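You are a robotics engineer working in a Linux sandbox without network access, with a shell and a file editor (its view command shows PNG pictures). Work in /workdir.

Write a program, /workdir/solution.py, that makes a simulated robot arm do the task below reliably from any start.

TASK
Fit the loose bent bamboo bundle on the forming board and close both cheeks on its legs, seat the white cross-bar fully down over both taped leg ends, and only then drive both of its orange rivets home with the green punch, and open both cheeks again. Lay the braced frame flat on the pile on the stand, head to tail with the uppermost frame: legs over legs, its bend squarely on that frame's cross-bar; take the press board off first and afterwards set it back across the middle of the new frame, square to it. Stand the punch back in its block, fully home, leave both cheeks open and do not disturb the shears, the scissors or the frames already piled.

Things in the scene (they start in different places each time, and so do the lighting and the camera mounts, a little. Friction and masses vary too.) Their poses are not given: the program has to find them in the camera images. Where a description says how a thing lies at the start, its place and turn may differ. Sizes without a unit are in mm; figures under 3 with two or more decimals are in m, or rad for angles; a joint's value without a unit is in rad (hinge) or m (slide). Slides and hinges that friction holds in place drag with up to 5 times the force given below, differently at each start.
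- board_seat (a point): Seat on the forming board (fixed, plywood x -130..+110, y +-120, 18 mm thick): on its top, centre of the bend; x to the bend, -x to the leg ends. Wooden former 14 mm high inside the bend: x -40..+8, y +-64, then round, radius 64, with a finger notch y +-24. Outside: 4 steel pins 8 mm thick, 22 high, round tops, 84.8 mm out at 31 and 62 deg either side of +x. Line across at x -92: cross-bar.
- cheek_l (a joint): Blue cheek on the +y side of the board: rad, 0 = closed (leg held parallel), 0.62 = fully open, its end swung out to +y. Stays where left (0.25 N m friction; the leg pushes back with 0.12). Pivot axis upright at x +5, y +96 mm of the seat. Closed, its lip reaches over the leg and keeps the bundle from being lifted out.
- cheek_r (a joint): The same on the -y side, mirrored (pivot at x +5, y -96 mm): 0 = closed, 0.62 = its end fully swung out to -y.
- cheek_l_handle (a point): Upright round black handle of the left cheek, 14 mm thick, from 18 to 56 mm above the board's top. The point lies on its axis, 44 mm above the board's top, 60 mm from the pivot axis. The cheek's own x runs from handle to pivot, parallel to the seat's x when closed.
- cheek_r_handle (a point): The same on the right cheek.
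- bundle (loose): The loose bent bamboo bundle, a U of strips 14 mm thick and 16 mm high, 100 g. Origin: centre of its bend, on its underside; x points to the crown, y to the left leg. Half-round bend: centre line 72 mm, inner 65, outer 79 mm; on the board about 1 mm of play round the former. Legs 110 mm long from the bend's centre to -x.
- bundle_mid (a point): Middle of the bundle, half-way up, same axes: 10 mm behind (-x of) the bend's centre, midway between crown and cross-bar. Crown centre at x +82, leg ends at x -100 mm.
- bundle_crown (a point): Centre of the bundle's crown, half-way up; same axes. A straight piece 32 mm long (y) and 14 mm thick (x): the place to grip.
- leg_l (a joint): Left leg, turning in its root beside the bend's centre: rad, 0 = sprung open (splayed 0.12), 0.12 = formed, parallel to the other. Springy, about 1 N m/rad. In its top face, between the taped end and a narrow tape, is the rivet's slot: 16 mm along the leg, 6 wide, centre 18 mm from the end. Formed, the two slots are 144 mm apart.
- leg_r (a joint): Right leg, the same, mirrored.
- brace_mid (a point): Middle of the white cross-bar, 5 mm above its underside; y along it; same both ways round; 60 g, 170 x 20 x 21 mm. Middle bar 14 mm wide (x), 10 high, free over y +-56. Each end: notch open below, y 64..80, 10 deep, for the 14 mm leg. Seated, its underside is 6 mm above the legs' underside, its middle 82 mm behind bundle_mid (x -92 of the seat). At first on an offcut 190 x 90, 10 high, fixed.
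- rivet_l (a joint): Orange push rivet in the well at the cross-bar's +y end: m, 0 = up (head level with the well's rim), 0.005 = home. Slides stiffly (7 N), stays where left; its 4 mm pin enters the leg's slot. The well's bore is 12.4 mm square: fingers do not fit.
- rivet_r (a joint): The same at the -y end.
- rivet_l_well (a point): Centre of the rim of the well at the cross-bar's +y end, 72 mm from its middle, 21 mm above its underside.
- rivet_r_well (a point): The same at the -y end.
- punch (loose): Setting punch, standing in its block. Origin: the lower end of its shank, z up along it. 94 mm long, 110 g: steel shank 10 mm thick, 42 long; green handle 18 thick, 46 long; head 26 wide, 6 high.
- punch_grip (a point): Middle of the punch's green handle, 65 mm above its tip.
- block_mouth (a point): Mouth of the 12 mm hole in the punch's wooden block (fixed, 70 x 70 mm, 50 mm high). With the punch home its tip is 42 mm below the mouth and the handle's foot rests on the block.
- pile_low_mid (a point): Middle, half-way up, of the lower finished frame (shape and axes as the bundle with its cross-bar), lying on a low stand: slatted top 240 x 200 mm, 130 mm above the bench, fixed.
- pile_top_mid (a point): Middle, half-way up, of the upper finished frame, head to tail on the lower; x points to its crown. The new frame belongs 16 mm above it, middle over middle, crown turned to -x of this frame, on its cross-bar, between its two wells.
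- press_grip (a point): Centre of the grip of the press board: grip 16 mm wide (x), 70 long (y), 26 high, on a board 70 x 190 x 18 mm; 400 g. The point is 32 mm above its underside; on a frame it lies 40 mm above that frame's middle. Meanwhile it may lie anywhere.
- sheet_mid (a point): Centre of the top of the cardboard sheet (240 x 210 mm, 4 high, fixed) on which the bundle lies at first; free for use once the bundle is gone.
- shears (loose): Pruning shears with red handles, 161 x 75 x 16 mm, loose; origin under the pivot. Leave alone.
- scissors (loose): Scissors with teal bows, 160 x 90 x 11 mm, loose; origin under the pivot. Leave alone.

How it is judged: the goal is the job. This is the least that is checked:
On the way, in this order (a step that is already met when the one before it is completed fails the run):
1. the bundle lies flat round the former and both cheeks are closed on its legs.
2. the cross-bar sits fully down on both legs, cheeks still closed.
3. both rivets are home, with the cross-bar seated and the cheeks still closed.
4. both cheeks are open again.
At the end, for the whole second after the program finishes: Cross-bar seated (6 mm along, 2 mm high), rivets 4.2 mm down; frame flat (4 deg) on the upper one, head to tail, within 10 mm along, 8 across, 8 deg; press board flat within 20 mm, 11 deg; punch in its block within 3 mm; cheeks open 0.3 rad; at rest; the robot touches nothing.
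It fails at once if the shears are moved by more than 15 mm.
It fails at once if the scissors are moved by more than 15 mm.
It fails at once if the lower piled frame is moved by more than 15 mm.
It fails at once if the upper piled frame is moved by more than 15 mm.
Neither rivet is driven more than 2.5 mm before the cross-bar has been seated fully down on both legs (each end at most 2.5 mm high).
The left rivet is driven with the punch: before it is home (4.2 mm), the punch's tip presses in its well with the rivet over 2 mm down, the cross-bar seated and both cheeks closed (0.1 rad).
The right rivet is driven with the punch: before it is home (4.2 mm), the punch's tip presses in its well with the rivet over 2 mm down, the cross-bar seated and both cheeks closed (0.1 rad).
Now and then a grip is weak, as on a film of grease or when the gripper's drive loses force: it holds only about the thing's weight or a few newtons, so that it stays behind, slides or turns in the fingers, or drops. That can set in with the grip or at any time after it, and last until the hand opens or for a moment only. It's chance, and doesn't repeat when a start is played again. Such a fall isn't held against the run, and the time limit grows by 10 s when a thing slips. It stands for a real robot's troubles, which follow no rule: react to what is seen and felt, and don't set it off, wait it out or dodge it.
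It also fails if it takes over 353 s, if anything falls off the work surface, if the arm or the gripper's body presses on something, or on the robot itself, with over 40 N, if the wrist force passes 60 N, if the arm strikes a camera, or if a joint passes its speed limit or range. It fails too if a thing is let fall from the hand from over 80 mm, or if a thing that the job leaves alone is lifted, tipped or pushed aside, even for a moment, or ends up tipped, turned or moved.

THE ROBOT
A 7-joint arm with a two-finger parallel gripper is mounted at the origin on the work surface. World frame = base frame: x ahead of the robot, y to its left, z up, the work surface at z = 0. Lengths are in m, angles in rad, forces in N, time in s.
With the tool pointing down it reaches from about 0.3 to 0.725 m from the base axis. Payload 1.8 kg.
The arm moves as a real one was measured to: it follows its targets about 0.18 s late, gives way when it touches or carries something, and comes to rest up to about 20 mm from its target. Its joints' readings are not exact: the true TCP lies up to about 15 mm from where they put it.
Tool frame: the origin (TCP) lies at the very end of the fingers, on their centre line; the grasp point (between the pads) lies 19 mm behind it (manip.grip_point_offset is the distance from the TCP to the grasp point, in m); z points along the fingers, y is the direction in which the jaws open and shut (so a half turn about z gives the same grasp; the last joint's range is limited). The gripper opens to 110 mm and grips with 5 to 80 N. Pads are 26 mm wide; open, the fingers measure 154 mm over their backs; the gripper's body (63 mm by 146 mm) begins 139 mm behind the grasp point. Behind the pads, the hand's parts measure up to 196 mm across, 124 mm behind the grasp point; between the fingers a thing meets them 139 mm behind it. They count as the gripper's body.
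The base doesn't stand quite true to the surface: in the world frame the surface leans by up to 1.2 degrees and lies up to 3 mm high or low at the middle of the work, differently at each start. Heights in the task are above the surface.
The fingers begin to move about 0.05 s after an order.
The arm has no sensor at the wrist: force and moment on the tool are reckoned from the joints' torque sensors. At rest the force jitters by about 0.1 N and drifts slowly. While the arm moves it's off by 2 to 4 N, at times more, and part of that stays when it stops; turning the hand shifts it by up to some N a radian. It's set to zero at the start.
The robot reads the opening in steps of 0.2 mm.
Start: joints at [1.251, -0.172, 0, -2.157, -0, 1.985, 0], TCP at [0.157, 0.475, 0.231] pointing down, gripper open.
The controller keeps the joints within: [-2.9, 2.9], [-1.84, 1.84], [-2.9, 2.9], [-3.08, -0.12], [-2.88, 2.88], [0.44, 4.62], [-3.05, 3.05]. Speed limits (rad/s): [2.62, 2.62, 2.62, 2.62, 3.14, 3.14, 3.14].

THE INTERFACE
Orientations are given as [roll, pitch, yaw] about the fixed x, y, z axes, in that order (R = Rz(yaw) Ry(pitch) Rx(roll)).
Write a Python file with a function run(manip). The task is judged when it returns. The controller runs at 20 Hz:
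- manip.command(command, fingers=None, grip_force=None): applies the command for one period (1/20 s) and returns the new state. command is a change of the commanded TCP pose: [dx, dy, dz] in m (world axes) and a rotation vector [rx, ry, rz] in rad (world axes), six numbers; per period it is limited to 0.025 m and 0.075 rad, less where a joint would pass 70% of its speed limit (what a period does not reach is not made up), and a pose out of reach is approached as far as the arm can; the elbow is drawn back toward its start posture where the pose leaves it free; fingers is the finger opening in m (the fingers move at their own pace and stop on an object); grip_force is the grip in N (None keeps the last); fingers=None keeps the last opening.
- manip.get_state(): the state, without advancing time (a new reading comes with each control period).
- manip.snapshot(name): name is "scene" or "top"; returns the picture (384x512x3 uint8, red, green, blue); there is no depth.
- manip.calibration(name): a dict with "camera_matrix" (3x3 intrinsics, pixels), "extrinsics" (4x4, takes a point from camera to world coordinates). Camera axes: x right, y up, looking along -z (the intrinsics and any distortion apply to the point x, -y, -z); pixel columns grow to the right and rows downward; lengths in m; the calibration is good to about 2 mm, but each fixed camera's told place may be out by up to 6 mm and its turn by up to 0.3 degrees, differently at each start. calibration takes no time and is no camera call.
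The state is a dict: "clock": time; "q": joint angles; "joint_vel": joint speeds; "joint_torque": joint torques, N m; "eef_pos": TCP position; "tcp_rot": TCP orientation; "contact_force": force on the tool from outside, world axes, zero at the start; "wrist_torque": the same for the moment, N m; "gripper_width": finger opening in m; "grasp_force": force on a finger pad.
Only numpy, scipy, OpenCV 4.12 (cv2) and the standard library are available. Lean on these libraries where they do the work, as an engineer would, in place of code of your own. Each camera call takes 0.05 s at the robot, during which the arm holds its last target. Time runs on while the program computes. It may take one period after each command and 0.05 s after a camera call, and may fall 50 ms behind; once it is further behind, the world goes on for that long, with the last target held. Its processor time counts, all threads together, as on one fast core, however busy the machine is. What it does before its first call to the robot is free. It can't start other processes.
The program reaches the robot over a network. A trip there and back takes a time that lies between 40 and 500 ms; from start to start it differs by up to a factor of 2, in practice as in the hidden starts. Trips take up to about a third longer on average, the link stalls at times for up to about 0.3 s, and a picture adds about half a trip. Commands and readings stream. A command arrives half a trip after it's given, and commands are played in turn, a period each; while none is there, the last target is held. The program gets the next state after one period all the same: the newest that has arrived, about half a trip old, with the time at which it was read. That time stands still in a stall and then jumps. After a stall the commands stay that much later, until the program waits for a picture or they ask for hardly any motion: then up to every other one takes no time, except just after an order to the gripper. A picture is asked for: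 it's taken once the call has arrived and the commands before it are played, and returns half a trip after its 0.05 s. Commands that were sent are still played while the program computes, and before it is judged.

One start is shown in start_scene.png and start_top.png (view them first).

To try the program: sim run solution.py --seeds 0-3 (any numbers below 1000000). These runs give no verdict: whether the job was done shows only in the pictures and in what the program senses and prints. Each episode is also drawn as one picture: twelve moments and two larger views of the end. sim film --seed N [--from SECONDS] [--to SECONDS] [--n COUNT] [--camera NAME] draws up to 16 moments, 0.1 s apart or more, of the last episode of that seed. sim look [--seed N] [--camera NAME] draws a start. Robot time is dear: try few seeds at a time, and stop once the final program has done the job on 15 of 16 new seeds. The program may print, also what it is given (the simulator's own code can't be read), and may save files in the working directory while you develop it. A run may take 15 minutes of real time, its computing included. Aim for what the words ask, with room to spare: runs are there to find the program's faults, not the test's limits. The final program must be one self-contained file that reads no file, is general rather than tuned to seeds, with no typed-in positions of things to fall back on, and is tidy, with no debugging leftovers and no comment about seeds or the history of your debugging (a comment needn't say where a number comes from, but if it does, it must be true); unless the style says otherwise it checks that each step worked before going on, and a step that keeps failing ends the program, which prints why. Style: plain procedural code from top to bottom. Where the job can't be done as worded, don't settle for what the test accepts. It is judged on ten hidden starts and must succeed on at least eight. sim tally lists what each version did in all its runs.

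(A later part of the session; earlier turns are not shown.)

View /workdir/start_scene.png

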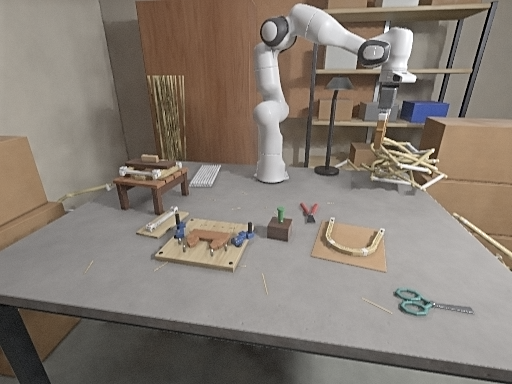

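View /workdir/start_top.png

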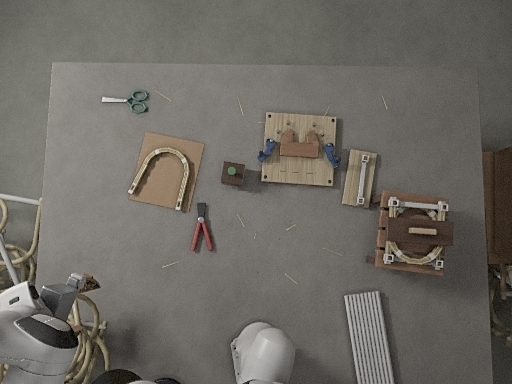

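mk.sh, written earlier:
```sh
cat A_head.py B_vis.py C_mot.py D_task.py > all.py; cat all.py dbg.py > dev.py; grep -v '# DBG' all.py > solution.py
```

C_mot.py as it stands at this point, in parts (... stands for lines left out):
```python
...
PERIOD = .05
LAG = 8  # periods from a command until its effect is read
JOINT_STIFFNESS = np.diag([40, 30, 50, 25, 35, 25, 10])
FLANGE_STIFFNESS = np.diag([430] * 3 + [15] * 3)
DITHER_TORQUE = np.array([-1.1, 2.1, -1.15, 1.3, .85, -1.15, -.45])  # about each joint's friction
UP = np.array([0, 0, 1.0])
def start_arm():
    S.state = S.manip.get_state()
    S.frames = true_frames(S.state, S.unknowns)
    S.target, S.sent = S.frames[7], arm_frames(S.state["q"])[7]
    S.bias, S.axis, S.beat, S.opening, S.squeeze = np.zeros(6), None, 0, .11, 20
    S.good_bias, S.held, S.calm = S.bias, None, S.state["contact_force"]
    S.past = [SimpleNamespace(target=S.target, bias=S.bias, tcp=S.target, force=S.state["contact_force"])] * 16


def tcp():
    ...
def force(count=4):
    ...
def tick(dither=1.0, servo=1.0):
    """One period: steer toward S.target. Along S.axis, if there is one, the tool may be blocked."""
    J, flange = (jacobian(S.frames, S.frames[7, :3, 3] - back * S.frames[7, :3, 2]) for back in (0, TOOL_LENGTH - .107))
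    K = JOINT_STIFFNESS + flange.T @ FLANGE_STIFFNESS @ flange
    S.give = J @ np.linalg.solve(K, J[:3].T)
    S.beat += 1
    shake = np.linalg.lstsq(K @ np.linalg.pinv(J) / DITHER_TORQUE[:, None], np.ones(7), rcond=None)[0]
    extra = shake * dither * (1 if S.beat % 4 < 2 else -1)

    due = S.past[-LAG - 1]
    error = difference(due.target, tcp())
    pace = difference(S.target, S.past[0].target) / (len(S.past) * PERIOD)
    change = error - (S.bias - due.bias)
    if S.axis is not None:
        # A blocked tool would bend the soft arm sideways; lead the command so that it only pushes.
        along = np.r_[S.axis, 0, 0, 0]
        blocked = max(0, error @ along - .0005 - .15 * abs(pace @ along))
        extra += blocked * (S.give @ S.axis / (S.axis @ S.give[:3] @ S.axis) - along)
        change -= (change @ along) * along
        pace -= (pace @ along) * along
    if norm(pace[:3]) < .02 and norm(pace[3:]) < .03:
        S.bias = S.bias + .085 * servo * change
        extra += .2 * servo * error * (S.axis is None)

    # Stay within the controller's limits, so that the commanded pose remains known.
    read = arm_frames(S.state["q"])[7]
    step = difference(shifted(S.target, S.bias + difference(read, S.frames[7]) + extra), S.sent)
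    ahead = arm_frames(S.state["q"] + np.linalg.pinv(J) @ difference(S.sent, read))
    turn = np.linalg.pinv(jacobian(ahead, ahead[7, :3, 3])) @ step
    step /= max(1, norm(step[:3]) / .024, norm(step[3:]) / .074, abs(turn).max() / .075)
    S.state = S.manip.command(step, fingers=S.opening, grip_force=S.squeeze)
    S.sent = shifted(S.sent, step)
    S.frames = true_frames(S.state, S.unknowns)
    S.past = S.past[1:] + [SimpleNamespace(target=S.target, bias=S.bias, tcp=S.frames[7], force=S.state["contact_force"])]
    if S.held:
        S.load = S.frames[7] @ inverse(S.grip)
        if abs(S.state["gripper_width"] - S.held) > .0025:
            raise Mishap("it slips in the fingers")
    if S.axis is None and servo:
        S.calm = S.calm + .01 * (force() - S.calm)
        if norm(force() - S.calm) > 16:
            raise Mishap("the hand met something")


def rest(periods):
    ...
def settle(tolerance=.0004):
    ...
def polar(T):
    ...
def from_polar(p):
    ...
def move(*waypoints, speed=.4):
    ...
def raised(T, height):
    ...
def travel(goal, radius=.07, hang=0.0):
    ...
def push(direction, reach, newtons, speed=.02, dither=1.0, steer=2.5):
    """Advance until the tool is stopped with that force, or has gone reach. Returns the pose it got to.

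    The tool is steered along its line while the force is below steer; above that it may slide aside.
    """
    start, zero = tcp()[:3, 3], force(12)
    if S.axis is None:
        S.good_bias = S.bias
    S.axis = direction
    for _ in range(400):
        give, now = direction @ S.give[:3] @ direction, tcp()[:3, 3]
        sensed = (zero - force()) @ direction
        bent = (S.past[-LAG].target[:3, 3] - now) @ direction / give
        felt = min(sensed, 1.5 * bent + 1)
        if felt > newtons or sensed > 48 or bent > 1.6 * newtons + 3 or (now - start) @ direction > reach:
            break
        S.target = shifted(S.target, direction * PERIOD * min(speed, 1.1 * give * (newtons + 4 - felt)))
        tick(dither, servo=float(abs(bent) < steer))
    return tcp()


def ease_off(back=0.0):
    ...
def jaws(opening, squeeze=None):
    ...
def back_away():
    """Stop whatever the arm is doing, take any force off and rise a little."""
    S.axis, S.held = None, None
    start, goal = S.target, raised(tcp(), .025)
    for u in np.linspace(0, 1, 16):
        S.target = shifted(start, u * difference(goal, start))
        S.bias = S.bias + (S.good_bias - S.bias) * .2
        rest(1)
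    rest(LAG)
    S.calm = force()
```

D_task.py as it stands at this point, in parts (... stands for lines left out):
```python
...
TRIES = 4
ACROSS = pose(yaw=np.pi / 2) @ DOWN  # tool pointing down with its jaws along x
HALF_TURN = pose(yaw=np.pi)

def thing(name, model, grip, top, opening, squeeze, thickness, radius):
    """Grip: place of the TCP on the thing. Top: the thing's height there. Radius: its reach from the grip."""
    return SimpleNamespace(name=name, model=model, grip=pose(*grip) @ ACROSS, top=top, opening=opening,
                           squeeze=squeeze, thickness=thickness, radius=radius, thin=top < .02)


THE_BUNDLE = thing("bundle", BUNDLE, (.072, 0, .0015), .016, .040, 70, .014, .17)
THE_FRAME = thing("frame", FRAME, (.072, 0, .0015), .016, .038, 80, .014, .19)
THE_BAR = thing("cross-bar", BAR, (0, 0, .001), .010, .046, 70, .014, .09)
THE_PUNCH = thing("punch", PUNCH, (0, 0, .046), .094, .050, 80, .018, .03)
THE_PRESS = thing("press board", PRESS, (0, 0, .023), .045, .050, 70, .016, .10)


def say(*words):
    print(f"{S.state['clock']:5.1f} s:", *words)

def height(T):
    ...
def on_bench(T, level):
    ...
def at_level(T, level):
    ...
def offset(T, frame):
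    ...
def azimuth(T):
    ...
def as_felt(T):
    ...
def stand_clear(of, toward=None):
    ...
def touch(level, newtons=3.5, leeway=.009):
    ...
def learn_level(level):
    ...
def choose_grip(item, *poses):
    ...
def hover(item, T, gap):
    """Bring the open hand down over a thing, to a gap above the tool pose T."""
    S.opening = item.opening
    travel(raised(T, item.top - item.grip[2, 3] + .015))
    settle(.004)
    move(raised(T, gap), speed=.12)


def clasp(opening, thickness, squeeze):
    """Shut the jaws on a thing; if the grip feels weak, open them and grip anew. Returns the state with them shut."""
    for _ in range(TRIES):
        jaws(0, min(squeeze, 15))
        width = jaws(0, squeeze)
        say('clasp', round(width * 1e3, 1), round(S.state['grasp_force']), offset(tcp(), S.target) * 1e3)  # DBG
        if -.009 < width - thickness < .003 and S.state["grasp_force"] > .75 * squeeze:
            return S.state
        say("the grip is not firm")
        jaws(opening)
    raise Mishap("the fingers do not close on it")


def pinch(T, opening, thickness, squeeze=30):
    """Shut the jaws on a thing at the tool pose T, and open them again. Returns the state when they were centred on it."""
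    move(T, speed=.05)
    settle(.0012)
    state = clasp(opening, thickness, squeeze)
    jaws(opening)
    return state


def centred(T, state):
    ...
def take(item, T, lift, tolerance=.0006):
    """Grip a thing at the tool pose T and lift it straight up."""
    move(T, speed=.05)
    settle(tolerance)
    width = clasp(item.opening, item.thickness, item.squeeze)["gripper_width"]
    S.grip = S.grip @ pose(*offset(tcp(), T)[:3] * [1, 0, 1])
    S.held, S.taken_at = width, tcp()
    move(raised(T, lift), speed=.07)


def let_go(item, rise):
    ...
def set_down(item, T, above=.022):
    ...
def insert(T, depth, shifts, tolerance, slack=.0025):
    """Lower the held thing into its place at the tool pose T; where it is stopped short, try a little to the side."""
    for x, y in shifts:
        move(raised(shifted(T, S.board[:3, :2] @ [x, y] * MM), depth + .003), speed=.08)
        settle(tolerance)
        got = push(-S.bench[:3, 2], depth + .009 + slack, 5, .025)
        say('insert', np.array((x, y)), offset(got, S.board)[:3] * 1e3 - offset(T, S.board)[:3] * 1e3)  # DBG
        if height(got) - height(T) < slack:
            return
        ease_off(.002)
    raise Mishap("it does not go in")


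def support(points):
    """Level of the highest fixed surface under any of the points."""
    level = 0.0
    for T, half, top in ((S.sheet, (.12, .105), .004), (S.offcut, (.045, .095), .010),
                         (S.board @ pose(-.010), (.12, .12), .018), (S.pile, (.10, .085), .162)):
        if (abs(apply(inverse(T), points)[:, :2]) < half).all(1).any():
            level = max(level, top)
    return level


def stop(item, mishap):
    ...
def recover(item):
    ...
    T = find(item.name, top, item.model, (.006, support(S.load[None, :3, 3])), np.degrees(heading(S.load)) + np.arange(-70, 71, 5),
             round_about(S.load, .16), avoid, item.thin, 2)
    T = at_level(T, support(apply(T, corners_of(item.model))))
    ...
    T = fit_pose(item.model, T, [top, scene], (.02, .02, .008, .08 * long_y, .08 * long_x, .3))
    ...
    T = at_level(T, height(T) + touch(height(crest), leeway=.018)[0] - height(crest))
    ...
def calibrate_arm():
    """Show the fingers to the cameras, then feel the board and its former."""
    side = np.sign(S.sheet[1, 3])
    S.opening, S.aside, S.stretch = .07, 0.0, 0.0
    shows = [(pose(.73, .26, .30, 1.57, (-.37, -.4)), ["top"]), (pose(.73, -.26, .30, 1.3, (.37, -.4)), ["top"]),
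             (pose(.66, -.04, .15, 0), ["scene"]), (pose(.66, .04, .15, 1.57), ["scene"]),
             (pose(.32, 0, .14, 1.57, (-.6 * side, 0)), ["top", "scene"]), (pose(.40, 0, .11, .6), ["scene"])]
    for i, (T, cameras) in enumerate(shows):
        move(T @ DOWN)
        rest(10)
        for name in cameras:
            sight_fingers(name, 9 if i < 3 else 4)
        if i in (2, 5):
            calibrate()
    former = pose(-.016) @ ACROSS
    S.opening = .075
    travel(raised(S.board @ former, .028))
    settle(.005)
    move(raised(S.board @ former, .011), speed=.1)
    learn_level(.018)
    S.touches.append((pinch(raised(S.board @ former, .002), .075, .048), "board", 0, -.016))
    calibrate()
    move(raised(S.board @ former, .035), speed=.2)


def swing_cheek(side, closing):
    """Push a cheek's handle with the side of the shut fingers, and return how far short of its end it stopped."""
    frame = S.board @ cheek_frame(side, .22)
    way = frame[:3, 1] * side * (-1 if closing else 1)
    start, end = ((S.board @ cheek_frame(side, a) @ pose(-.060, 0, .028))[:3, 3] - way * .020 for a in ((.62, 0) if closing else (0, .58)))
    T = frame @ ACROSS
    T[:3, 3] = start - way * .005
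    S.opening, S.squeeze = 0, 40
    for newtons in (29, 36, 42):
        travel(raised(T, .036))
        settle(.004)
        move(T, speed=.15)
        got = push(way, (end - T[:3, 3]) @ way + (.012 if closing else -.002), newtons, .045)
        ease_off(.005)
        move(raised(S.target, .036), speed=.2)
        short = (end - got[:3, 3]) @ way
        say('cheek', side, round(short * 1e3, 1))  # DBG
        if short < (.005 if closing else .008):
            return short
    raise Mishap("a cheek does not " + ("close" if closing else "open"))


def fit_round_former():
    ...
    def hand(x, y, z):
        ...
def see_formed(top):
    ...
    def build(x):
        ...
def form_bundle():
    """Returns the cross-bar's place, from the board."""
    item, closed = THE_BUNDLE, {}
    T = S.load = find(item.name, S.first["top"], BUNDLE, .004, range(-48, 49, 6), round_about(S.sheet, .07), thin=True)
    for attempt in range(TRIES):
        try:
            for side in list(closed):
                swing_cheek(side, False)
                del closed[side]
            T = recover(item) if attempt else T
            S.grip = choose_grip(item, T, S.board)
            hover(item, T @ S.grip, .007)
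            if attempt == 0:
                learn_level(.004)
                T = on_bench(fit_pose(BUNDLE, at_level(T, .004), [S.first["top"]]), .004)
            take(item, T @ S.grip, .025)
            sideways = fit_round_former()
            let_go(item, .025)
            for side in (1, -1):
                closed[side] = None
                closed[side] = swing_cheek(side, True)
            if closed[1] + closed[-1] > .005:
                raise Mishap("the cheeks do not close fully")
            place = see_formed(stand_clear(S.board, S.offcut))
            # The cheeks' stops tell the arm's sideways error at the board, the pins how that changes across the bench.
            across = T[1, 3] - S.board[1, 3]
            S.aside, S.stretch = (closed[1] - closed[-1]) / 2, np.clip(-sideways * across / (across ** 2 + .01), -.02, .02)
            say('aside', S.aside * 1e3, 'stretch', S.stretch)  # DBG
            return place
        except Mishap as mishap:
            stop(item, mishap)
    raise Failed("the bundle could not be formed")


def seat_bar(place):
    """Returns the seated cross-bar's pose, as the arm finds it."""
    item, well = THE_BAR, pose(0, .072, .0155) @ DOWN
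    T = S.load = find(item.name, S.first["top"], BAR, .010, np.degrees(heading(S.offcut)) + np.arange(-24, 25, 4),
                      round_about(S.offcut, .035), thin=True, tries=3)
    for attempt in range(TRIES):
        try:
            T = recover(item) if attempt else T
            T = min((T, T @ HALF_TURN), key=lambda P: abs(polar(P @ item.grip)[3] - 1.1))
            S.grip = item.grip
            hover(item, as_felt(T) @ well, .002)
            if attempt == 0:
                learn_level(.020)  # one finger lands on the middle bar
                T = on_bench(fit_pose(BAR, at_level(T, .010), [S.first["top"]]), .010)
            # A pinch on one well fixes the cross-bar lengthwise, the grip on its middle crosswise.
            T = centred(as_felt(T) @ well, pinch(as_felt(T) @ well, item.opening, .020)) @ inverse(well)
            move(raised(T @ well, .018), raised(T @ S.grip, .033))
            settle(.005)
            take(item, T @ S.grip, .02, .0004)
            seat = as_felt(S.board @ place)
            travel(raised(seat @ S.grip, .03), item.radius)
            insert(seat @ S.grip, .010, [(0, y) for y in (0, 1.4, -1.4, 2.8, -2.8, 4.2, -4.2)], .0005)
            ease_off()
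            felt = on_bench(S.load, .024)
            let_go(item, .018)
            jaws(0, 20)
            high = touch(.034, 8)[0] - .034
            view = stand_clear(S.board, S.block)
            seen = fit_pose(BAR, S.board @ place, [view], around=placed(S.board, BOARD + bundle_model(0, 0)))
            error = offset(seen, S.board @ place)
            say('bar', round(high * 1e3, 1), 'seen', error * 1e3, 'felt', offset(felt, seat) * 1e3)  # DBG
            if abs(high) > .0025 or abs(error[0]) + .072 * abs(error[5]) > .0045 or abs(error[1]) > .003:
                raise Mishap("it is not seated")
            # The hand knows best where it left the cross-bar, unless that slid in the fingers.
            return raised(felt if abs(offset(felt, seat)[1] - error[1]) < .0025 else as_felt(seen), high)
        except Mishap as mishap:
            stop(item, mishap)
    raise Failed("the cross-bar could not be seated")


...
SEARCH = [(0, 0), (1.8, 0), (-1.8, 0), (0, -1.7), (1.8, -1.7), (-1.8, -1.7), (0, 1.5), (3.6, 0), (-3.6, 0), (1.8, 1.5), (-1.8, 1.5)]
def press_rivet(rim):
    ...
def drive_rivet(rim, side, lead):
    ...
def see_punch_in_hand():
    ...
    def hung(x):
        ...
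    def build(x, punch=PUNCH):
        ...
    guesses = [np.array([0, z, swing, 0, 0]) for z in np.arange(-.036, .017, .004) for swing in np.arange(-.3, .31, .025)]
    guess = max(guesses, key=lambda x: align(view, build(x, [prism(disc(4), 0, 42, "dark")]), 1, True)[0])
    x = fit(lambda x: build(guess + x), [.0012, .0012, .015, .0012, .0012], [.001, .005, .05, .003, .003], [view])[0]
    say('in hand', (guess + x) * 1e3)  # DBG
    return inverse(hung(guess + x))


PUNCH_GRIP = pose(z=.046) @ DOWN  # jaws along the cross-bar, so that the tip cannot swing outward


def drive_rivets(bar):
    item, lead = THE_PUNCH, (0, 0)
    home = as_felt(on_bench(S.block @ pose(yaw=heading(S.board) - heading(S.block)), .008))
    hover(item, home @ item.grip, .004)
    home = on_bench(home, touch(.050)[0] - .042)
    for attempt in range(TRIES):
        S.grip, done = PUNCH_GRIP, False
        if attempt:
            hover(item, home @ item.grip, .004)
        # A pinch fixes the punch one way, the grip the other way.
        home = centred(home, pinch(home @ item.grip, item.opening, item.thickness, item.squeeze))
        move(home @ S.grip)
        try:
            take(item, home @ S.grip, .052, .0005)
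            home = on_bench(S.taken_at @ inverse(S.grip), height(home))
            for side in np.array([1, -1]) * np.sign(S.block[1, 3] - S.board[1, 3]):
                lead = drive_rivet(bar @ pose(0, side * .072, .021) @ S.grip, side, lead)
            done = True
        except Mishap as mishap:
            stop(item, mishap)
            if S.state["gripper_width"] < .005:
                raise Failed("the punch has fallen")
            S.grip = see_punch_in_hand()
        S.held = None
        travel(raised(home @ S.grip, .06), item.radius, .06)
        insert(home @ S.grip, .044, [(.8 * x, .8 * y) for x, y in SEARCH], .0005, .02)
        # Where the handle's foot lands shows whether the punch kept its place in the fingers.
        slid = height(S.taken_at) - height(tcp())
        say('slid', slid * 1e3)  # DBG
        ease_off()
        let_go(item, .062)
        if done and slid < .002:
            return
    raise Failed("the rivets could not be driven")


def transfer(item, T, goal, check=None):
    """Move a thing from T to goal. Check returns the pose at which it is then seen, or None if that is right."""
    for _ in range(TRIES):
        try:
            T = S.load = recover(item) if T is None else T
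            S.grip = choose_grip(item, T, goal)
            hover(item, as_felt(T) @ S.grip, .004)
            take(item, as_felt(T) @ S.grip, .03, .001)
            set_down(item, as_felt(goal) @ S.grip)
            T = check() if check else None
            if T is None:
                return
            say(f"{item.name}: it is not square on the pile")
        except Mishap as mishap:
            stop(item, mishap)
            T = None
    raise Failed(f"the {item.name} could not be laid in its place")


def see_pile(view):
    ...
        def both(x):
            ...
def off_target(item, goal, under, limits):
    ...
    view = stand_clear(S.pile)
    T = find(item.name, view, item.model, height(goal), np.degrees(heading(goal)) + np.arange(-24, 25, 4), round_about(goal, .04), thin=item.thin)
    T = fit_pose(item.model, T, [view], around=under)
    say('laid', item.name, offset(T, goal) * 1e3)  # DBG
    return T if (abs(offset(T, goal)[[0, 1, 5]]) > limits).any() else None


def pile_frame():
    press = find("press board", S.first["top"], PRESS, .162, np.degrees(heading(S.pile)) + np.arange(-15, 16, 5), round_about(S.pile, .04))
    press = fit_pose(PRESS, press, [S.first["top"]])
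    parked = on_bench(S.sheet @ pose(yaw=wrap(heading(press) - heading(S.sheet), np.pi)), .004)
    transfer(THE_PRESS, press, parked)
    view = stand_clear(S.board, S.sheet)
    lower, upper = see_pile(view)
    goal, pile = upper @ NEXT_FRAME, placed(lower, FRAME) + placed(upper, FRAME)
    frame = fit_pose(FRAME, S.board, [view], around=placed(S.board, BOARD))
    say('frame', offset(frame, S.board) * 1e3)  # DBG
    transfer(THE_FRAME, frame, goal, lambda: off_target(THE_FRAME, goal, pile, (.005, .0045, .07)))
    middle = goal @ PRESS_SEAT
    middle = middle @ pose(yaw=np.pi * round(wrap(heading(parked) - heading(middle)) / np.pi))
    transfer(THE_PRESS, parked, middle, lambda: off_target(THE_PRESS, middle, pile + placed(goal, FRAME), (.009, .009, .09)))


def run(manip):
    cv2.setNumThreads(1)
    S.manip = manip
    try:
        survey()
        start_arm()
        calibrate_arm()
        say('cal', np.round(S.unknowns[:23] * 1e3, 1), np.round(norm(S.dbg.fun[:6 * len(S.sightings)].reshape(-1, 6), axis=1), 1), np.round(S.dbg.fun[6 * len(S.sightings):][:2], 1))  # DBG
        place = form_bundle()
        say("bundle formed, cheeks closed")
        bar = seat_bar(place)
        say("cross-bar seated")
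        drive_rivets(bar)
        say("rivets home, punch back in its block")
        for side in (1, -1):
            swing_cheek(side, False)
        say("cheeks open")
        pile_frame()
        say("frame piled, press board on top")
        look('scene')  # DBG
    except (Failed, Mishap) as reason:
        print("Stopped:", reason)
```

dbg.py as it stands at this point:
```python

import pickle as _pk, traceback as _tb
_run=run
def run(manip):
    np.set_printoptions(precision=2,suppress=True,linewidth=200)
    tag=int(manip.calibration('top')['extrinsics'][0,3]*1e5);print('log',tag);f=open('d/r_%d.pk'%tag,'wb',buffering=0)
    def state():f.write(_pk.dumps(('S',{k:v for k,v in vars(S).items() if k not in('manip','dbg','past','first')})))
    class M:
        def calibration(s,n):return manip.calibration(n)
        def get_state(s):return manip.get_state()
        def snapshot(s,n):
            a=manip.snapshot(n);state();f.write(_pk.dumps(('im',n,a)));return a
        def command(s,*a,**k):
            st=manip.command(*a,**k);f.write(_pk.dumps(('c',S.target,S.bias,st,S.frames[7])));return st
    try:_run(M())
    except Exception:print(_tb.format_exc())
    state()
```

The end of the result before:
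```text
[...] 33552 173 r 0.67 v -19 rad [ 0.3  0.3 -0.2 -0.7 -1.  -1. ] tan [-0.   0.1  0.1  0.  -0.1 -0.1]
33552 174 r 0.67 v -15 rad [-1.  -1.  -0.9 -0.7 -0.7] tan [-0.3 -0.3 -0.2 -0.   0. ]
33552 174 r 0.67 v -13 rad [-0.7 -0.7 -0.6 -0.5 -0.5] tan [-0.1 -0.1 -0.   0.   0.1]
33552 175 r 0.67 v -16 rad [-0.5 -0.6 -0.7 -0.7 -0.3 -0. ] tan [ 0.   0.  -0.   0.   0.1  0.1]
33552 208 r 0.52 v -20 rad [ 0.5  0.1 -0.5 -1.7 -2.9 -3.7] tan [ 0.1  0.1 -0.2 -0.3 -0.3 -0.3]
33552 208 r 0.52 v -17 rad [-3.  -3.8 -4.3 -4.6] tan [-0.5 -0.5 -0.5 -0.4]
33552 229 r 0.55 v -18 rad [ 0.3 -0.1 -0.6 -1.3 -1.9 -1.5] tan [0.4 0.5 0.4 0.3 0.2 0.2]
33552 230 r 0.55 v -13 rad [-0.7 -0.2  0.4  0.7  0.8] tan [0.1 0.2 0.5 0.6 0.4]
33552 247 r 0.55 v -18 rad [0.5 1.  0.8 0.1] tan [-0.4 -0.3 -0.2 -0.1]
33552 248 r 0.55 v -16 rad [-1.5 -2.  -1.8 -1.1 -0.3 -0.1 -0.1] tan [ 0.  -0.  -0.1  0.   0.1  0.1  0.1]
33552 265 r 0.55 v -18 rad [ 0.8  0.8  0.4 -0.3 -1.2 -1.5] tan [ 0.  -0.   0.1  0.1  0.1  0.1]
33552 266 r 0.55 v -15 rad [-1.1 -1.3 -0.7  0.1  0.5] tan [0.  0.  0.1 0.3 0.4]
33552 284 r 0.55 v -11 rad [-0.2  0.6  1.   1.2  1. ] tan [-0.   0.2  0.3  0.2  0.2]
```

```bash
cd /workdir && export OMP_NUM_THREADS=1 OPENBLAS_NUM_THREADS=1; cat > u6.py <<'E'
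exec(open('lg.py').read())
for tag,spans in ((34485,((223,225.3),(125.8,127.5),(187,190.4))),(32752,((219,221.2),(103,105)))):
    log,ims=load(tag);t=np.array([l[2]['clock'] for l in log]);T=np.array([l[0][:3,3] for l in log]);P=np.array([l[3][:3,3] for l in log]);F=np.array([l[2]['contact_force'] for l in log]);B=np.array([l[1][:3] for l in log])
    for a,b in spans:
        i,j=np.searchsorted(t,(a,b));r=np.r_[T[i,:2]/norm(T[i,:2]),0];ks=range(i,j,4)
        print(tag,a);print(' errz',np.round([(P[k-3:k+1].mean(0)-T[k-8])[2]*1e3 for k in ks],1));print(' rad ',np.round([(P[k-3:k+1].mean(0)-T[k-8])@r*1e3 for k in ks],1));print(' bias',np.round([(B[k]-B[i])@r*1e3 for k in ks],1));print(' Fz  ',np.round([F[k-3:k+1,2].mean()-F[i-12:i,2].mean() for k in ks],1))
        fr=arm_frames(log[i][2]['q']);J, fl = (jacobian(fr, fr[7, :3, 3] - back * fr[7, :3, 2]) for back in (0, TOOL_LENGTH - .107));K=JOINT_STIFFNESS+fl.T@FLANGE_STIFFNESS@fl;g=J@np.linalg.solve(K,J[:3].T);print(' give z',g[2,2]*1e3,'rad per z',g[:3,2]@r/g[2,2])
E
python3 u6.py
```

```text
34485 223
 errz [0.3 0.5 2.7 6.1 7.7 7.5 7.6 8.  8.1 8.1 8.4 9.9]
 rad  [ 0.7  0.1 -0.4 -0.8 -1.9 -3.2 -4.4 -5.3 -6.1 -6.5 -6.7 -6.2]
 bias [0.  0.  0.1 0.2 0.2 0.2 0.2 0.2 0.2 0.2 0.2 0.2]
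 Fz   [0.6 0.6 1.9 1.8 1.5 1.6 1.8 1.7 2.2 2.6 3.9 5.5]
 give z 1.884083161727173 rad per z 0.4232298890710493
34485 125.8
 errz [-1.   0.   0.9  3.5  6.8  7.7  8.3  9.4 12.9]
 rad  [ 3.5  0.1 -1.7 -2.4 -2.6 -3.3 -4.  -4.4 -4.2]
 bias [0.  0.1 0.5 1.  1.  1.  1.  1.  1. ]
 Fz   [-0.5 -0.6  0.5  0.9 -0.6 -0.4  0.3  4.3  7.7]
 give z 1.622787037539715 rad per z 0.6193643294219116
34485 187
 errz [ 1.6  5.8  8.   9.6 13.  16.2 13.8  9.9  9.5 10.2 10.1  9.8 10.1 10.  10.6 11.1 11.7]
 rad  [-0.7 -0.7 -1.4 -1.9 -1.7 -1.6 -1.8 -1.7 -1.6 -1.5 -1.4 -1.4 -1.3 -1.4 -1.3 -1.2 -1.1]
 bias [0.  0.1 0.1 0.1 0.1 0.1 0.1 0.1 0.1 0.1 0.1 0.1 0.1 0.1 0.1 0.1 0.1]
 Fz   [-0.2  1.   1.8  2.4  4.6  4.9  2.6  2.1  2.4  2.1  2.3  1.   0.6  1.4  2.3  2.1  5. ]
 give z 1.9703473006278966 rad per z 0.33922721205809064
32752 219
 errz [-0.1  0.2  0.4  2.5  6.1  8.1  8.3  8.2  7.7  7.2  7.7]
 rad  [ 1.6  0.7 -0.1 -0.9 -1.6 -2.5 -3.5 -4.3 -4.9 -5.2 -5.2]
 bias [ 0.  -0.1 -0.1  0.1  0.2  0.2  0.2  0.2  0.2  0.2  0.2]
 Fz   [ 0.  -1.1 -1.2 -1.5 -1.6 -0.7  0.6  0.4 -0.5 -0.7  2. ]
 give z 2.056212257867249 rad per z 0.27037802532684374
32752 103
 errz [-0.4 -0.2 -0.1  1.5  3.6  4.4  4.5  4.8  4.6  6.1]
 rad  [ 0.4  0.3  0.1 -0.  -0.7 -1.6 -2.2 -2.5 -2.8 -2.2]
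 bias [ 0.  -0.  -0.1 -0.1  0.1  0.1  0.1  0.1  0.1  0.1]
 Fz   [ 0.  -0.9 -1.1 -0.3  0.6  0.8  0.8  0.7  1.9  4.2]
 give z 1.705182905160734 rad per z 0.6057098877724585
```

```bash
cd /workdir && python3 - <<'E'
def sub(s,a,b):
    assert a in s,a
    return s.replace(a,b)
s=open('C_mot.py').read()
s=sub(s,'''        if abs(S.state["gripper_width"] - S.held) > .0025:
            raise Mishap("it slips in the fingers")
''','''        if S.state["gripper_width"] < .003:
            raise Mishap("it has slipped out of the fingers")
''')
s=sub(s,"servo=float(abs(bent) < steer))","servo=float(min(abs(bent), abs(sensed)) < steer))")
s=s.replace("S.bias, None, S.state","S.bias, False, S.state").replace("S.axis, S.held = None, None","S.axis, S.held = None, False")
open('C_mot.py','w').write(s)

s=open('D_task.py').read()
s=s.replace("S.held = None","S.held = False")
s=sub(s,'''    S.held, S.taken_at = width, tcp()
    move(raised(T, lift), speed=.07)
''','''    S.held, S.taken_at = True, tcp()
    move(raised(T, lift), speed=.07)
    if abs(S.state["gripper_width"] - width) > .002:
        push(-UP, lift, 4)
        ease_off()
        let_go(item, .03)
        raise Mishap("it slides in the fingers")
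''')
s=sub(s,'''        got = push(-S.bench[:3, 2], depth + .009 + slack, 5, .025)
''','''        start, got = tcp(), push(-S.bench[:3, 2], .005, 5, .008)
        if height(start) - height(got) > .005:
            got = push(-S.bench[:3, 2], depth + .004 + slack, 5, .025)
''')
s=sub(s,'''    """Lower the held thing into its place at the tool pose T; where it is stopped short, try a little to the side."""''','''    """Lower the held thing, slowly at first, into its place at the tool pose T; if it is stopped short, try a little to the side."""''')
s=sub(s,"-.009 < width - thickness < .003","max(.004, thickness - .010) < width < thickness + .003")
s=sub(s,"(29, 36, 42)","(29, 40)")
s=sub(s,'''(-.6 * side, 0)), ["top", "scene"])''','''(-.6 * side, 0)), ["top"])''')
s=s.replace('["top"])','"top")').replace('[S.first"top")','[S.first["top"])') if 0 else s
s=sub(s,'''    shows = [(pose(.73, .26, .30, 1.57, (-.37, -.4)), ["top"]), (pose(.73, -.26, .30, 1.3, (.37, -.4)), ["top"]),
             (pose(.66, -.04, .15, 0), ["scene"]), (pose(.66, .04, .15, 1.57), ["scene"]),
             (pose(.32, 0, .14, 1.57, (-.6 * side, 0)), ["top"]), (pose(.40, 0, .11, .6), ["scene"])]
    for i, (T, cameras) in enumerate(shows):
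        move(T @ DOWN)
        rest(10)
        for name in cameras:
            sight_fingers(name, 9 if i < 3 else 4)
''','''    shows = [(pose(.73, .26, .30, 1.57, (-.37, -.4)), "top"), (pose(.73, -.26, .30, 1.3, (.37, -.4)), "top"),
             (pose(.66, -.04, .15, 0), "scene"), (pose(.66, .04, .15, 1.57), "scene"),
             (pose(.32, 0, .14, 1.57, (-.6 * side, 0)), "top"), (pose(.40, 0, .11, .6), "scene")]
    for i, (T, camera) in enumerate(shows):
        move(T @ DOWN)
        rest(10)
        sight_fingers(camera, 9 if i < 3 else 4)
''')
s=sub(s,"S.opening, S.aside, S.stretch = .07, 0.0, 0.0","S.opening, S.aside, S.stretch, S.pile_level = .07, 0.0, 0.0, .162")
s=sub(s,"(S.pile, (.10, .085), .162)","(S.pile, (.10, .085), S.pile_level)")
# bar
s=sub(s,'''(0, 0, .001), .010, .046, 70''','''(0, 0, .001), .010, .032, 70''')
s=sub(s,'''THE_PUNCH = thing(''','''THE_WELL = thing("well", BAR, (0, 0, .0155), .021, .046, 30, .020, .09)
THE_PUNCH = thing(''')
s=sub(s,'''    item, well = THE_BAR, pose(0, .072, .0155) @ DOWN
''','''    item = THE_BAR
''')
s=sub(s,'''            T = min((T, T @ HALF_TURN), key=lambda P: abs(polar(P @ item.grip)[3] - 1.1))
            S.grip = item.grip
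            hover(item, as_felt(T) @ well, .002)
''','''            S.grip, well = choose_grip(item, T, S.board), choose_well(T)
            hover(THE_WELL, as_felt(T) @ well, .002)
''')
s=sub(s,'''pinch(as_felt(T) @ well, item.opening, .020)) @ inverse(well)
            move(raised(T @ well, .018), raised(T @ S.grip, .033))
''','''pinch(THE_WELL, as_felt(T) @ well)) @ inverse(well)
            move(raised(T @ well, .018), raised(T @ S.grip, .033))
            S.opening = item.opening
''')
s=sub(s,'''            seat = as_felt(S.board @ place)
''','''            seat = as_felt(S.board @ place)
''')
s=sub(s,'''def seat_bar(place):''','''def choose_well(T):
    """The tool's pose, from the cross-bar at T, for pinching a well: the nearer one, unless the pile is in the way."""
    def room(side):
        spot = apply(T, [0, side * .072, 0])
        return min(.21, norm((spot - S.pile[:3, 3])[:2]) - .03) - .01 * norm(spot)

    well = pose(0, max((1, -1), key=room) * .072, .0155) @ DOWN
    return min((well, well @ HALF_TURN), key=lambda g: abs(polar(T @ g)[3] - .3))


def seat_bar(place):''')
s=sub(s,"return min(.21, norm((spot - S.pile[:3, 3])[:2]) - .03) - .01 * norm(spot)","return min(.23, norm((spot - S.pile[:3, 3])[:2])) - .01 * norm(spot)")
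s=sub(s,'''            # The hand knows best where it left the cross-bar, unless that slid in the fingers.
            return raised(felt if abs(offset(felt, seat)[1] - error[1]) < .0025 else as_felt(seen), high)
''','''            # The hand knows best where it left the cross-bar, unless that slid in the fingers; the camera sees its turn best.
            gap = offset(as_felt(seen), felt)
            return raised(felt @ pose(0, gap[1] * (abs(gap[1]) > .0035), 0, .6 * gap[5]), high)
''')
s=sub(s,'''def clasp(opening, thickness, squeeze):''','''def clasp(item):''')
s=sub(s,'''        jaws(0, min(squeeze, 15))
        width = jaws(0, squeeze)
''','''        jaws(0, 15)
        width = jaws(0, item.squeeze)
''')
s=sub(s,'''max(.004, thickness - .010) < width < thickness + .003 and S.state["grasp_force"] > .75 * squeeze''','''max(.004, item.thickness - .010) < width < item.thickness + .003 and S.state["grasp_force"] > .75 * item.squeeze''')
s=sub(s,'''        say("the grip is not firm")
        jaws(opening)''','''        say(f"{item.name}: the grip is not firm")
        jaws(item.opening)''')
s=sub(s,"def pinch(T, opening, thickness, squeeze=30):","def pinch(item, T):")
s=sub(s,'''    state = clasp(opening, thickness, squeeze)
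    jaws(opening)''','''    state = clasp(item)
    jaws(item.opening)''')
s=sub(s,"clasp(item.opening, item.thickness, item.squeeze)","clasp(item)")
s=sub(s,"pinch(raised(S.board @ former, .002), .075, .048)","pinch(THE_FORMER, S.board @ former)")
s=sub(s,'''    former = pose(-.016) @ ACROSS
    S.opening = .075
    travel(raised(S.board @ former, .028))
    settle(.005)
    move(raised(S.board @ former, .011), speed=.1)
''','''    former = THE_FORMER.grip
    hover(THE_FORMER, S.board @ former, .009)
''')
s=sub(s,'THE_BUNDLE = thing(','THE_FORMER = thing("former", BOARD, (-.016, 0, .002), .014, .075, 30, .048, .07)\nTHE_BUNDLE = thing(')
s=sub(s,'''

PUNCH_GRIP = pose(z=.046) @ DOWN  # jaws along the cross-bar, so that the tip cannot swing outward
''','')
s=sub(s,'''

def say(''','''PUNCH_GRIP = pose(z=.046) @ DOWN  # jaws along the cross-bar, so that the tip cannot swing outward


def say(''')
a=s.index("def drive_rivets");b=s.index("def transfer")
s=s[:a]+'''def punch_stands():
    """Whether the punch is seen standing in its block."""
    view = stand_clear(S.block)
    head = on_level("top", cv2.minMaxLoc(cv2.blur(greenness(view), (5, 5)))[3], .095)
    say('punch at', (head - S.block[:3, 3]) * 1e3)  # DBG
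    return norm((head - S.block[:3, 3])[:2]) < .012


def drive_rivets(bar):
    item, lead, driven = THE_PUNCH, (0, 0), False
    home = as_felt(on_bench(S.block @ pose(yaw=heading(S.board) - heading(S.block)), .008))
    for attempt in range(TRIES):
        try:
            if attempt and not punch_stands():
                raise Failed("the punch has fallen")
            if driven:
                return
            S.grip = PUNCH_GRIP
            hover(item, home @ item.grip, .004)
            if attempt == 0:
                home = on_bench(home, touch(.050)[0] - .042)
            # A pinch fixes the punch one way, the grip the other way.
            home = centred(home, pinch(item, home @ item.grip))
            move(home @ S.grip)
            take(item, home @ S.grip, .045, .0005)
            home = on_bench(S.taken_at @ inverse(S.grip), height(home))
            try:
                for side in np.array([1, -1]) * np.sign(S.block[1, 3] - S.board[1, 3]):
                    lead = drive_rivet(bar @ pose(0, side * .072, .021) @ S.grip, side, lead)
                pressed = True
            except Mishap as mishap:
                if S.state["gripper_width"] < .004:
                    raise
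                stop(item, mishap)
                S.grip, pressed = see_punch_in_hand(), False
            travel(raised(home @ S.grip, .06), item.radius, .06)
            insert(home @ S.grip, .043 if pressed else .047, [(.8 * x, .8 * y) for x, y in SEARCH], .0005, .02)
            # Where the handle's foot lands shows whether the punch slid up in the fingers instead of driving a rivet.
            driven = pressed and height(S.taken_at) - height(tcp()) < .002
            say('slid', (height(S.taken_at) - height(tcp())) * 1e3)  # DBG
            ease_off()
            let_go(item, .062)
            if driven:
                return
        except Mishap as mishap:
            stop(item, mishap)
            if S.opening == 0 and S.state["gripper_width"] > .004:
                raise Failed("the punch does not go back into its block")
    raise Failed("the rivets could not be driven")


'''+s[b:]
s=sub(s,'''            if driven:
                return
            S.grip = PUNCH_GRIP''','''            S.grip = PUNCH_GRIP''')
s=sub(s,"item, lead, driven = THE_PUNCH, (0, 0), False","item, lead = THE_PUNCH, (0, 0)")
s=sub(s,'''def pile_frame():
''','''def park_press():
    """Move the press board from the pile to the sheet. Returns its pose there."""
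''')
s=sub(s,'''    transfer(THE_PRESS, press, parked)
''','''    transfer(THE_PRESS, press, parked)
    return parked


def pile_frame(parked):
''')
s=sub(s,'''    middle = goal @ PRESS_SEAT
''','''    middle = goal @ PRESS_SEAT
    S.pile_level = height(middle)
''')
s=sub(s,'''        bar = seat_bar(place)''','''        parked = park_press()
        say("press board laid aside")
        bar = seat_bar(place)''')
s=sub(s,"pile_frame()\n","pile_frame(parked)\n")
s=sub(s,"stand_clear(S.board, S.offcut)","stand_clear(S.board, S.pile)")
open('D_task.py','w').write(s)
E
grep -n "choose_grip(item, T, S.board)" D_task.py; sed -n '/^def seat_bar/,/^SEARCH/p' D_task.py
```

```text
311:            S.grip = choose_grip(item, T, S.board)
353:            S.grip, well = choose_grip(item, T, S.board), choose_well(T)
def seat_bar(place):
    """Returns the seated cross-bar's pose, as the arm finds it."""
    item = THE_BAR
    T = S.load = find(item.name, S.first["top"], BAR, .010, np.degrees(heading(S.offcut)) + np.arange(-24, 25, 4),
                      round_about(S.offcut, .035), thin=True, tries=3)
    for attempt in range(TRIES):
        try:
            T = recover(item) if attempt else T
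            S.grip, well = choose_grip(item, T, S.board), choose_well(T)
            hover(THE_WELL, as_felt(T) @ well, .002)
            if attempt == 0:
                learn_level(.020)  # one finger lands on the middle bar
                T = on_bench(fit_pose(BAR, at_level(T, .010), [S.first["top"]]), .010)
            # A pinch on one well fixes the cross-bar lengthwise, the grip on its middle crosswise.
            T = centred(as_felt(T) @ well, pinch(THE_WELL, as_felt(T) @ well)) @ inverse(well)
            move(raised(T @ well, .018), raised(T @ S.grip, .033))
            S.opening = item.opening
            settle(.005)
            take(item, T @ S.grip, .02, .0004)
            seat = as_felt(S.board @ place)
            travel(raised(seat @ S.grip, .03), item.radius)
            insert(seat @ S.grip, .010, [(0, y) for y in (0, 1.4, -1.4, 2.8, -2.8, 4.2, -4.2)], .0005)
            ease_off()
            felt = on_bench(S.load, .024)
            let_go(item, .018)
            jaws(0, 20)
            high = touch(.034, 8)[0] - .034
            view = stand_clear(S.board, S.block)
            seen = fit_pose(BAR, S.board @ place, [view], around=placed(S.board, BOARD + bundle_model(0, 0)))
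            error = offset(seen, S.board @ place)
            say('bar', round(high * 1e3, 1), 'seen', error * 1e3, 'felt', offset(felt, seat) * 1e3)  # DBG
            if abs(high) > .0025 or abs(error[0]) + .072 * abs(error[5]) > .0045 or abs(error[1]) > .003:
                raise Mishap("it is not seated")
            # The hand knows best where it left the cross-bar, unless that slid in the fingers; the camera sees its turn best.
            gap = offset(as_felt(seen), felt)
            return raised(felt @ pose(0, gap[1] * (abs(gap[1]) > .0035), 0, .6 * gap[5]), high)
        except Mishap as mishap:
            stop(item, mishap)
    raise Failed("the cross-bar could not be seated")


# Shifts in mm along the legs and outward. Pressing on a well's outer rim can tip the cross-bar, so inward comes first.
SEARCH = [(0, 0), (1.8, 0), (-1.8, 0), (0, -1.7), (1.8, -1.7), (-1.8, -1.7), (0, 1.5), (3.6, 0), (-3.6, 0), (1.8, 1.5), (-1.8, 1.5)]
```

```bash
cd /workdir && export OMP_NUM_THREADS=1 OPENBLAS_NUM_THREADS=1; python3 - <<'E'
s=open('D_task.py').read()
s=s.replace('''            S.grip, well = choose_grip(item, T, S.board), choose_well(T)
''','''            T = min((T, T @ HALF_TURN), key=lambda P: abs(polar(P @ item.grip)[3] - .8))
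            S.grip, well = item.grip, choose_well(T)
''')
open('D_task.py','w').write(s)
s=open('dbg.py').read()
s=s.replace("        def command(s,*a,**k):\n","""        def command(s,*a,**k):
            if plan and getattr(S,'held',0) and cur[0]==plan[0][0] and S.frames[7][2,3]-S.taken_at[2,3]>plan[0][1]:
                print('INJECT',plan.pop(0),S.state['clock']);cur[1]=9
            if cur[1]>0:cur[1]-=1;k['fingers']=.036
""")
s=s.replace("    class M:","""    global take
    plan=FAULTS.pop(str(tag),[]);cur=[None,0];_take=take
    def take(item,*a,**k):cur[0]=item.name;return _take(item,*a,**k)
    class M:""")
s=s.replace("_run=run","_run=run\nimport json as _js\nFAULTS=_js.load(open('faults.json'))")
open('dbg.py','w').write(s)
import pickle
for n in range(16):
    im,c=pickle.load(open(f'd/s{n}.pk','rb'));print(n,int(c['top']['extrinsics'][0,3]*1e5),end='; ')
E
sh mk.sh; python3 -c "
exec(open('all.py').read())
print(polar(arm_frames([1.251, -0.172, 0, -2.157, -0, 1.985, 0])[7]),polar(arm_frames([1.251, -0.172, 0, -2.157, -0, 1.985, 1])[7]))"
```

```text
0 34657; 1 34993; 2 33552; 3 32752; 4 34485; 5 33905; 6 38399; 7 31354; 8 36950; 9 35634; 10 38306; 11 32554; 12 33143; 13 37793; 14 34796; 15 33144; [ 4.99929146e-01  1.25100000e+00  2.31135887e-01  0.00000000e+00
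  1.66630388e-16 -2.90297750e-17] [ 4.99929146e-01  1.25100000e+00  2.31135887e-01 -1.00000000e+00
  1.66630388e-16 -2.90297750e-17]
```

```bash
cd /workdir && echo '{"33905":[["bundle",0.045],["cross-bar",0.03]],"38399":[["press board",0.02],["punch",0.012],["frame",0.008]]}' > faults.json; time sim run dev.py --seeds 5-6
```

```text
seed 5: ran (253.45 s, 8.22 s of it while the program computed)
  peaks (forces smoothed over 0.04 s; joint_speed as a share of its limit): {'wrist_N': 33.55, 'joint_speed': 0.49}
  printed:
    log 33905
    punch [0.84] forming board [0.88] pile [0.63] sheet [0.9] offcut [0.74]  23.4 s: touch 3.7
     26.8 s: clasp 45.8 30 [ 0.19  1.64  0.26 -5.53 -0.1  -1.54]
     27.9 s: cal [  4.    5.5  -3.7   5.4  12.7 -14.5   0.2  -1.1  -0.3  -3.2  -1.5   1.4  -3.1  -0.7  -0.7   0.1   0.3  -5.3   3.1   0.2  16.5  -7.7   1.1] [4.5 1.7 1.9 2.7 1.7 0.9 3.2 2.2 1.7 1. ] [1.2 0.5]
    bundle [0.84]  34.2 s: touch 1.2
     39.2 s: clasp 11.5 68 [ 0.22 -0.19  0.23  0.88  0.61  0.62]
     40.4 s: bundle: it has slipped out of the fingers
    bundle [0.84 0.84 0.83 0.84]  44.5 s: refound [ 0.41 -0.32  0.  ] [ 0.    0.    5.64  8.13 14.21 -0.06]
     56.2 s: touch -1.8
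     66.5 s: clasp 9.3 72 [-1.14  1.56  1.39 -1.35 -1.67  0.19]
    INJECT ['bundle', 0.045] 67.8083
     68.8 s: bundle: it has slipped out of the fingers
    bundle [ 0.84 -0.37  0.83  0.83]  73.0 s: refound [ 0.44 -0.31  0.  ] [  0.     0.     8.46  17.88 -26.03   0.23]
     84.0 s: touch -4.7
     94.0 s: clasp 9.1 72 [-0.28  1.6   1.18 -2.48 -2.16 -1.68]
    100.3 s: insert [0 0] [ 0.83  0.09 -0.28]
    104.3 s: pins [ 1.16  1.44 14.62 -3.98 21.59 -4.91]
    108.4 s: insert [0 0] [ 0.02  0.57 -0.57]
    120.2 s: cheek 1 -4.0
    130.0 s: cheek -1 -3.7
    133.1 s: formed [  2.13   0.42  -5.    -2.34 -11.16] 0.72 [-0.    0.    0.05  4.98  7.98 -0.  ]
    133.1 s: aside -0.14088054916569764 stretch 0.006839291376593719
    133.1 s: bundle formed, cheeks closed
    press board [0.81] 140.1 s: clasp 12.4 70 [-0.52  0.16 -0.02  2.02  0.02  0.54]
    148.8 s: set down press board [ 0.96 -0.49  2.38 -3.22 -1.25  0.38]
    150.8 s: press board laid aside
    cross-bar [0.62 0.55 0.64] 158.2 s: touch -1.7
    161.7 s: clasp 14.1 30 [ 0.26  0.72 -0.52 -1.56 -1.37  0.6 ]
       settle 4.5 [-0.2  0.1 -0.8  0.5  0.3  0.2]
    172.1 s: clasp 6.8 70 [ 0.25  0.04 -0.8  -0.18  0.26  0.27]
    INJECT ['cross-bar', 0.03] 173.2083
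    174.1 s: cross-bar: it has slipped out of the fingers
    cross-bar [0.55 0.45 0.47 0.44] 178.1 s: refound [0.6  0.38 0.01] [  0.    -0.     0.41 -18.05  -0.32  -0.  ]
    185.0 s: touch 8.8
    192.4 s: clasp 0.5 0 [ 0.63  1.51  0.45 -4.25 -0.26  6.92]
    192.4 s: well: the grip is not firm
    194.7 s: clasp 0.5 0 [ 0.56  1.39  0.68 -3.92 -0.61  7.91]
    194.7 s: well: the grip is not firm
    196.8 s: clasp 0.5 0 [ 0.54  1.37  0.73 -3.85 -0.67  7.92]
    196.8 s: well: the grip is not firm
    198.6 s: clasp 0.5 0 [ 0.54  1.36  0.74 -3.84 -0.69  7.91]
    198.6 s: well: the grip is not firm
    199.4 s: cross-bar: the fingers do not close on it
    cross-bar [0.49 0.38 0.61 0.51] 204.2 s: refound [0.6  0.38 0.01] [  0.     0.     1.79 -30.02   0.29   0.  ]
    211.0 s: touch 7.6
    218.1 s: clasp 0.5 0 [ 0.24  0.5  -0.99 -0.34 -0.6   5.38]
    218.1 s: well: the grip is not firm
    220.3 s: clasp 0.5 0 [ 0.23  0.34 -0.7  -0.03 -1.28  8.42]
    220.3 s: well: the grip is not firm
    222.5 s: clasp 0.5 0 [ 0.21  0.31 -0.65  0.04 -1.36  8.42]
    222.5 s: well: the grip is not firm
    224.4 s: clasp 0.5 0 [ 0.21  0.31 -0.64  0.06 -1.38  8.41]
    224.4 s: well: the grip is not firm
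    225.1 s: cross-bar: the fingers do not close on it
    cross-bar [0.52 0.26 0.36 0.41] 229.8 s: refound [0.6  0.38 0.01] [  0.     0.     1.83 -19.39   0.15   0.  ]
    236.8 s: touch 7.2
    244.2 s: clasp 0.5 0 [ 0.5   1.08  0.09 -1.88  0.01  4.32]
    244.2 s: well: the grip is not firm
    246.4 s: clasp 0.5 0 [ 0.49  0.96  0.32 -1.69 -0.64  7.91]
    246.4 s: well: the grip is not firm
    248.2 s: clasp 0.5 0 [ 0.47  0.94  0.36 -1.63 -0.7   7.91]
    248.2 s: well: the grip is not firm
    250.0 s: clasp 0.5 0 [ 0.47  0.93  0.37 -1.62 -0.72  7.91]
    250.0 s: well: the grip is not firm
    250.8 s: cross-bar: the fingers do not close on it
    Stopped: the cross-bar could not be seated
seed 6: ran (315.86 s, 7.38 s of it while the program computed)
  peaks (forces smoothed over 0.04 s; joint_speed as a share of its limit): {'wrist_N': 33.78, 'joint_speed': 0.46}
  printed:
    log 38399
    punch [0.75] forming board [0.89] pile [0.71] sheet [0.85] offcut [0.77]  23.4 s: touch 3.3
     25.7 s: clasp 45.8 30 [ 0.74  1.78  1.38 -2.58  4.37 -5.01]
     27.2 s: cal [-1.6  6.8  6.8 -0.8  8.1 -5.6  0.5 -1.2  1.8 -0.4 -2.4  0.  -0.3  2.6  1.2 -2.4  1.8 -4.2 -0.5  4.2 -1.8  2.1  0.2] [2.8 1.4 1.9 2.4 1.4 1.2 1.  1.6 2.8 1.1] [0.8 0.4]
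    bundle [0.83]  32.3 s: touch 3.1
     36.4 s: clasp 11.3 33 [ 0.21  0.28 -0.06 -0.92  0.14 -0.57]
     36.4 s: bundle: the grip is not firm
     38.2 s: clasp 11.1 34 [ 0.08  0.31 -0.04 -0.92  0.05 -0.39]
     38.2 s: bundle: the grip is not firm
     40.1 s: clasp 8.8 72 [-0.12  0.41 -0.05 -0.98 -0.08 -0.1 ]
     47.5 s: insert [0 0] [ 0.13 -0.36 -0.68]
     52.1 s: pins [ 2.63 -2.32 15.63 -1.83 25.2   0.88]
     56.4 s: insert [0 0] [-0.35 -0.29 -0.56]
     68.4 s: cheek 1 -5.3
     77.6 s: cheek -1 -3.6
     80.1 s: formed [ 1.99  0.16 75.43 -8.64  5.59] 0.76 [-0.   -0.   -0.17 -1.02  2.71  0.  ]
     80.1 s: aside -0.8437760838425796 stretch 0.009674561727594058
     80.1 s: bundle formed, cheeks closed
    press board [0.87]  85.4 s: clasp 12.4 70 [ 0.41  0.61  0.54 -1.88  8.19 -2.62]
    INJECT ['press board', 0.02] 86.3833
     87.2 s: press board: it has slipped out of the fingers
    press board [0.85 0.84 0.86 0.86]  90.8 s: refound [ 0.45 -0.41  0.16] [ -0.     0.   160.55  -9.01  -0.    -0.  ]
    100.3 s: touch 2.3
    109.3 s: clasp 15.0 14 [-0.95  0.07  3.07 -1.44  4.89 -0.88]
    109.3 s: press board: the grip is not firm
    111.3 s: clasp 12.5 70 [-0.52  0.4   3.13 -0.63  4.21 -2.01]
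    120.4 s: set down press board [-0.81 -1.74  0.8  -1.34  0.7  -2.13]
    122.7 s: press board laid aside
    cross-bar [0.75 0.75 0.74] 129.8 s: touch -1.2
    133.1 s: clasp 14.1 30 [-0.59  0.23 -0.49  0.08  0.7  -1.72]
       settle 4.5 [-1.1  0.3 -0.5  1.1  2.2 -0.4]
    143.6 s: clasp 6.8 70 [ 0.97  0.34 -0.51 -0.73  2.77  0.35]
    153.8 s: insert [0 0] [-0.59  0.56 -1.07]
    159.0 s: touch -0.4
    162.5 s: bar -0.4 seen [ 0.59  0.23 -0.   -0.   -0.    2.63] felt [ 0.25  0.54 -0.01 -0.   -0.    0.45]
    162.5 s: cross-bar seated
    168.5 s: touch -0.2
    172.4 s: clasp 12.9 80 [ 0.44  0.86 -0.11 -0.96  0.32  0.72]
    178.9 s: clasp 12.9 80 [-0.19 -0.14  0.45  0.55 -1.11 -3.  ]
    INJECT ['punch', 0.012] 179.875
    180.9 s: punch: it has slipped out of the fingers
    185.5 s: punch at [-0.64  0.81 45.01]
    194.4 s: clasp 12.9 80 [ 0.36  0.16  0.84 -1.19 -1.45 -0.29]
    199.9 s: clasp 12.9 80 [-0.68 -0.09  0.73  1.04 -0.35 -6.25]
       settle 3.7 [-0.1  0.1  0.  -0.3 -0.  -1.2]
    209.8 s:    loaded [ 0.09  0.01 -6.59] [-1.81 -2.22 23.29]
    211.2 s: rivet [-0.27 -0.01  0.85] [ 0.64  0.29 -4.44] 5.3
    220.7 s:    loaded [-0.64 -0.55 -6.07] [-2.1  -2.89 26.53]
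    222.1 s: rivet [0.11 0.21 1.29] [-0.16 -0.54 -4.13] 5.4
    233.6 s: insert [0. 0.] [-0.81 -0.11 -0.5 ]
    233.6 s: slid 0.5018102112544984
    236.1 s: rivets home, punch back in its block
    244.1 s: cheek 1 1.0
    251.6 s: cheek -1 0.2
    251.6 s: cheeks open
    254.5 s: pile [0.77 0.85]
    254.5 s: frame [ 1.45  0.37  0.    0.   -0.   47.87]
    262.0 s: clasp 8.6 80 [ 0.31  0.29  0.8  -1.3   2.78 -1.7 ]
    INJECT ['frame', 0.008] 262.95
    264.0 s: frame: it has slipped out of the fingers
    frame [ 0.69 -0.05  0.74 -0.05] 267.6 s: refound [ 0.6  -0.    0.04] [   0.      0.     34.27   -1.76 -159.16   -0.14]
    275.4 s: touch -3.5
    281.4 s: clasp 8.6 81 [ 0.16  0.85  1.24 -1.87  0.33 -1.14]
    289.2 s: set down frame [ 1.48 -2.93 -3.44  5.65  2.32  0.87]
    frame [0.55] 294.3 s: laid frame [-0.15  2.29 -0.    0.   -0.   -4.03]
    300.1 s: clasp 12.2 70 [ 0.3   0.57  0.36 -4.52 -8.98  0.53]
    308.8 s: set down press board [ 0.99 -0.22 -3.9  -2.57 -6.23  2.37]
    press board [0.85] 313.7 s: laid press board [ 0.99 -1.17 -0.04 -0.   -0.    2.25]
    313.7 s: frame piled, press board on top
seed 5 drawn, picture: /workdir/pics/film_39_5.png
seed 6 drawn, picture: /workdir/pics/film_39_6.png
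2 run

real	11m38.627s
user	0m0.047s
sys	0m0.013s
```

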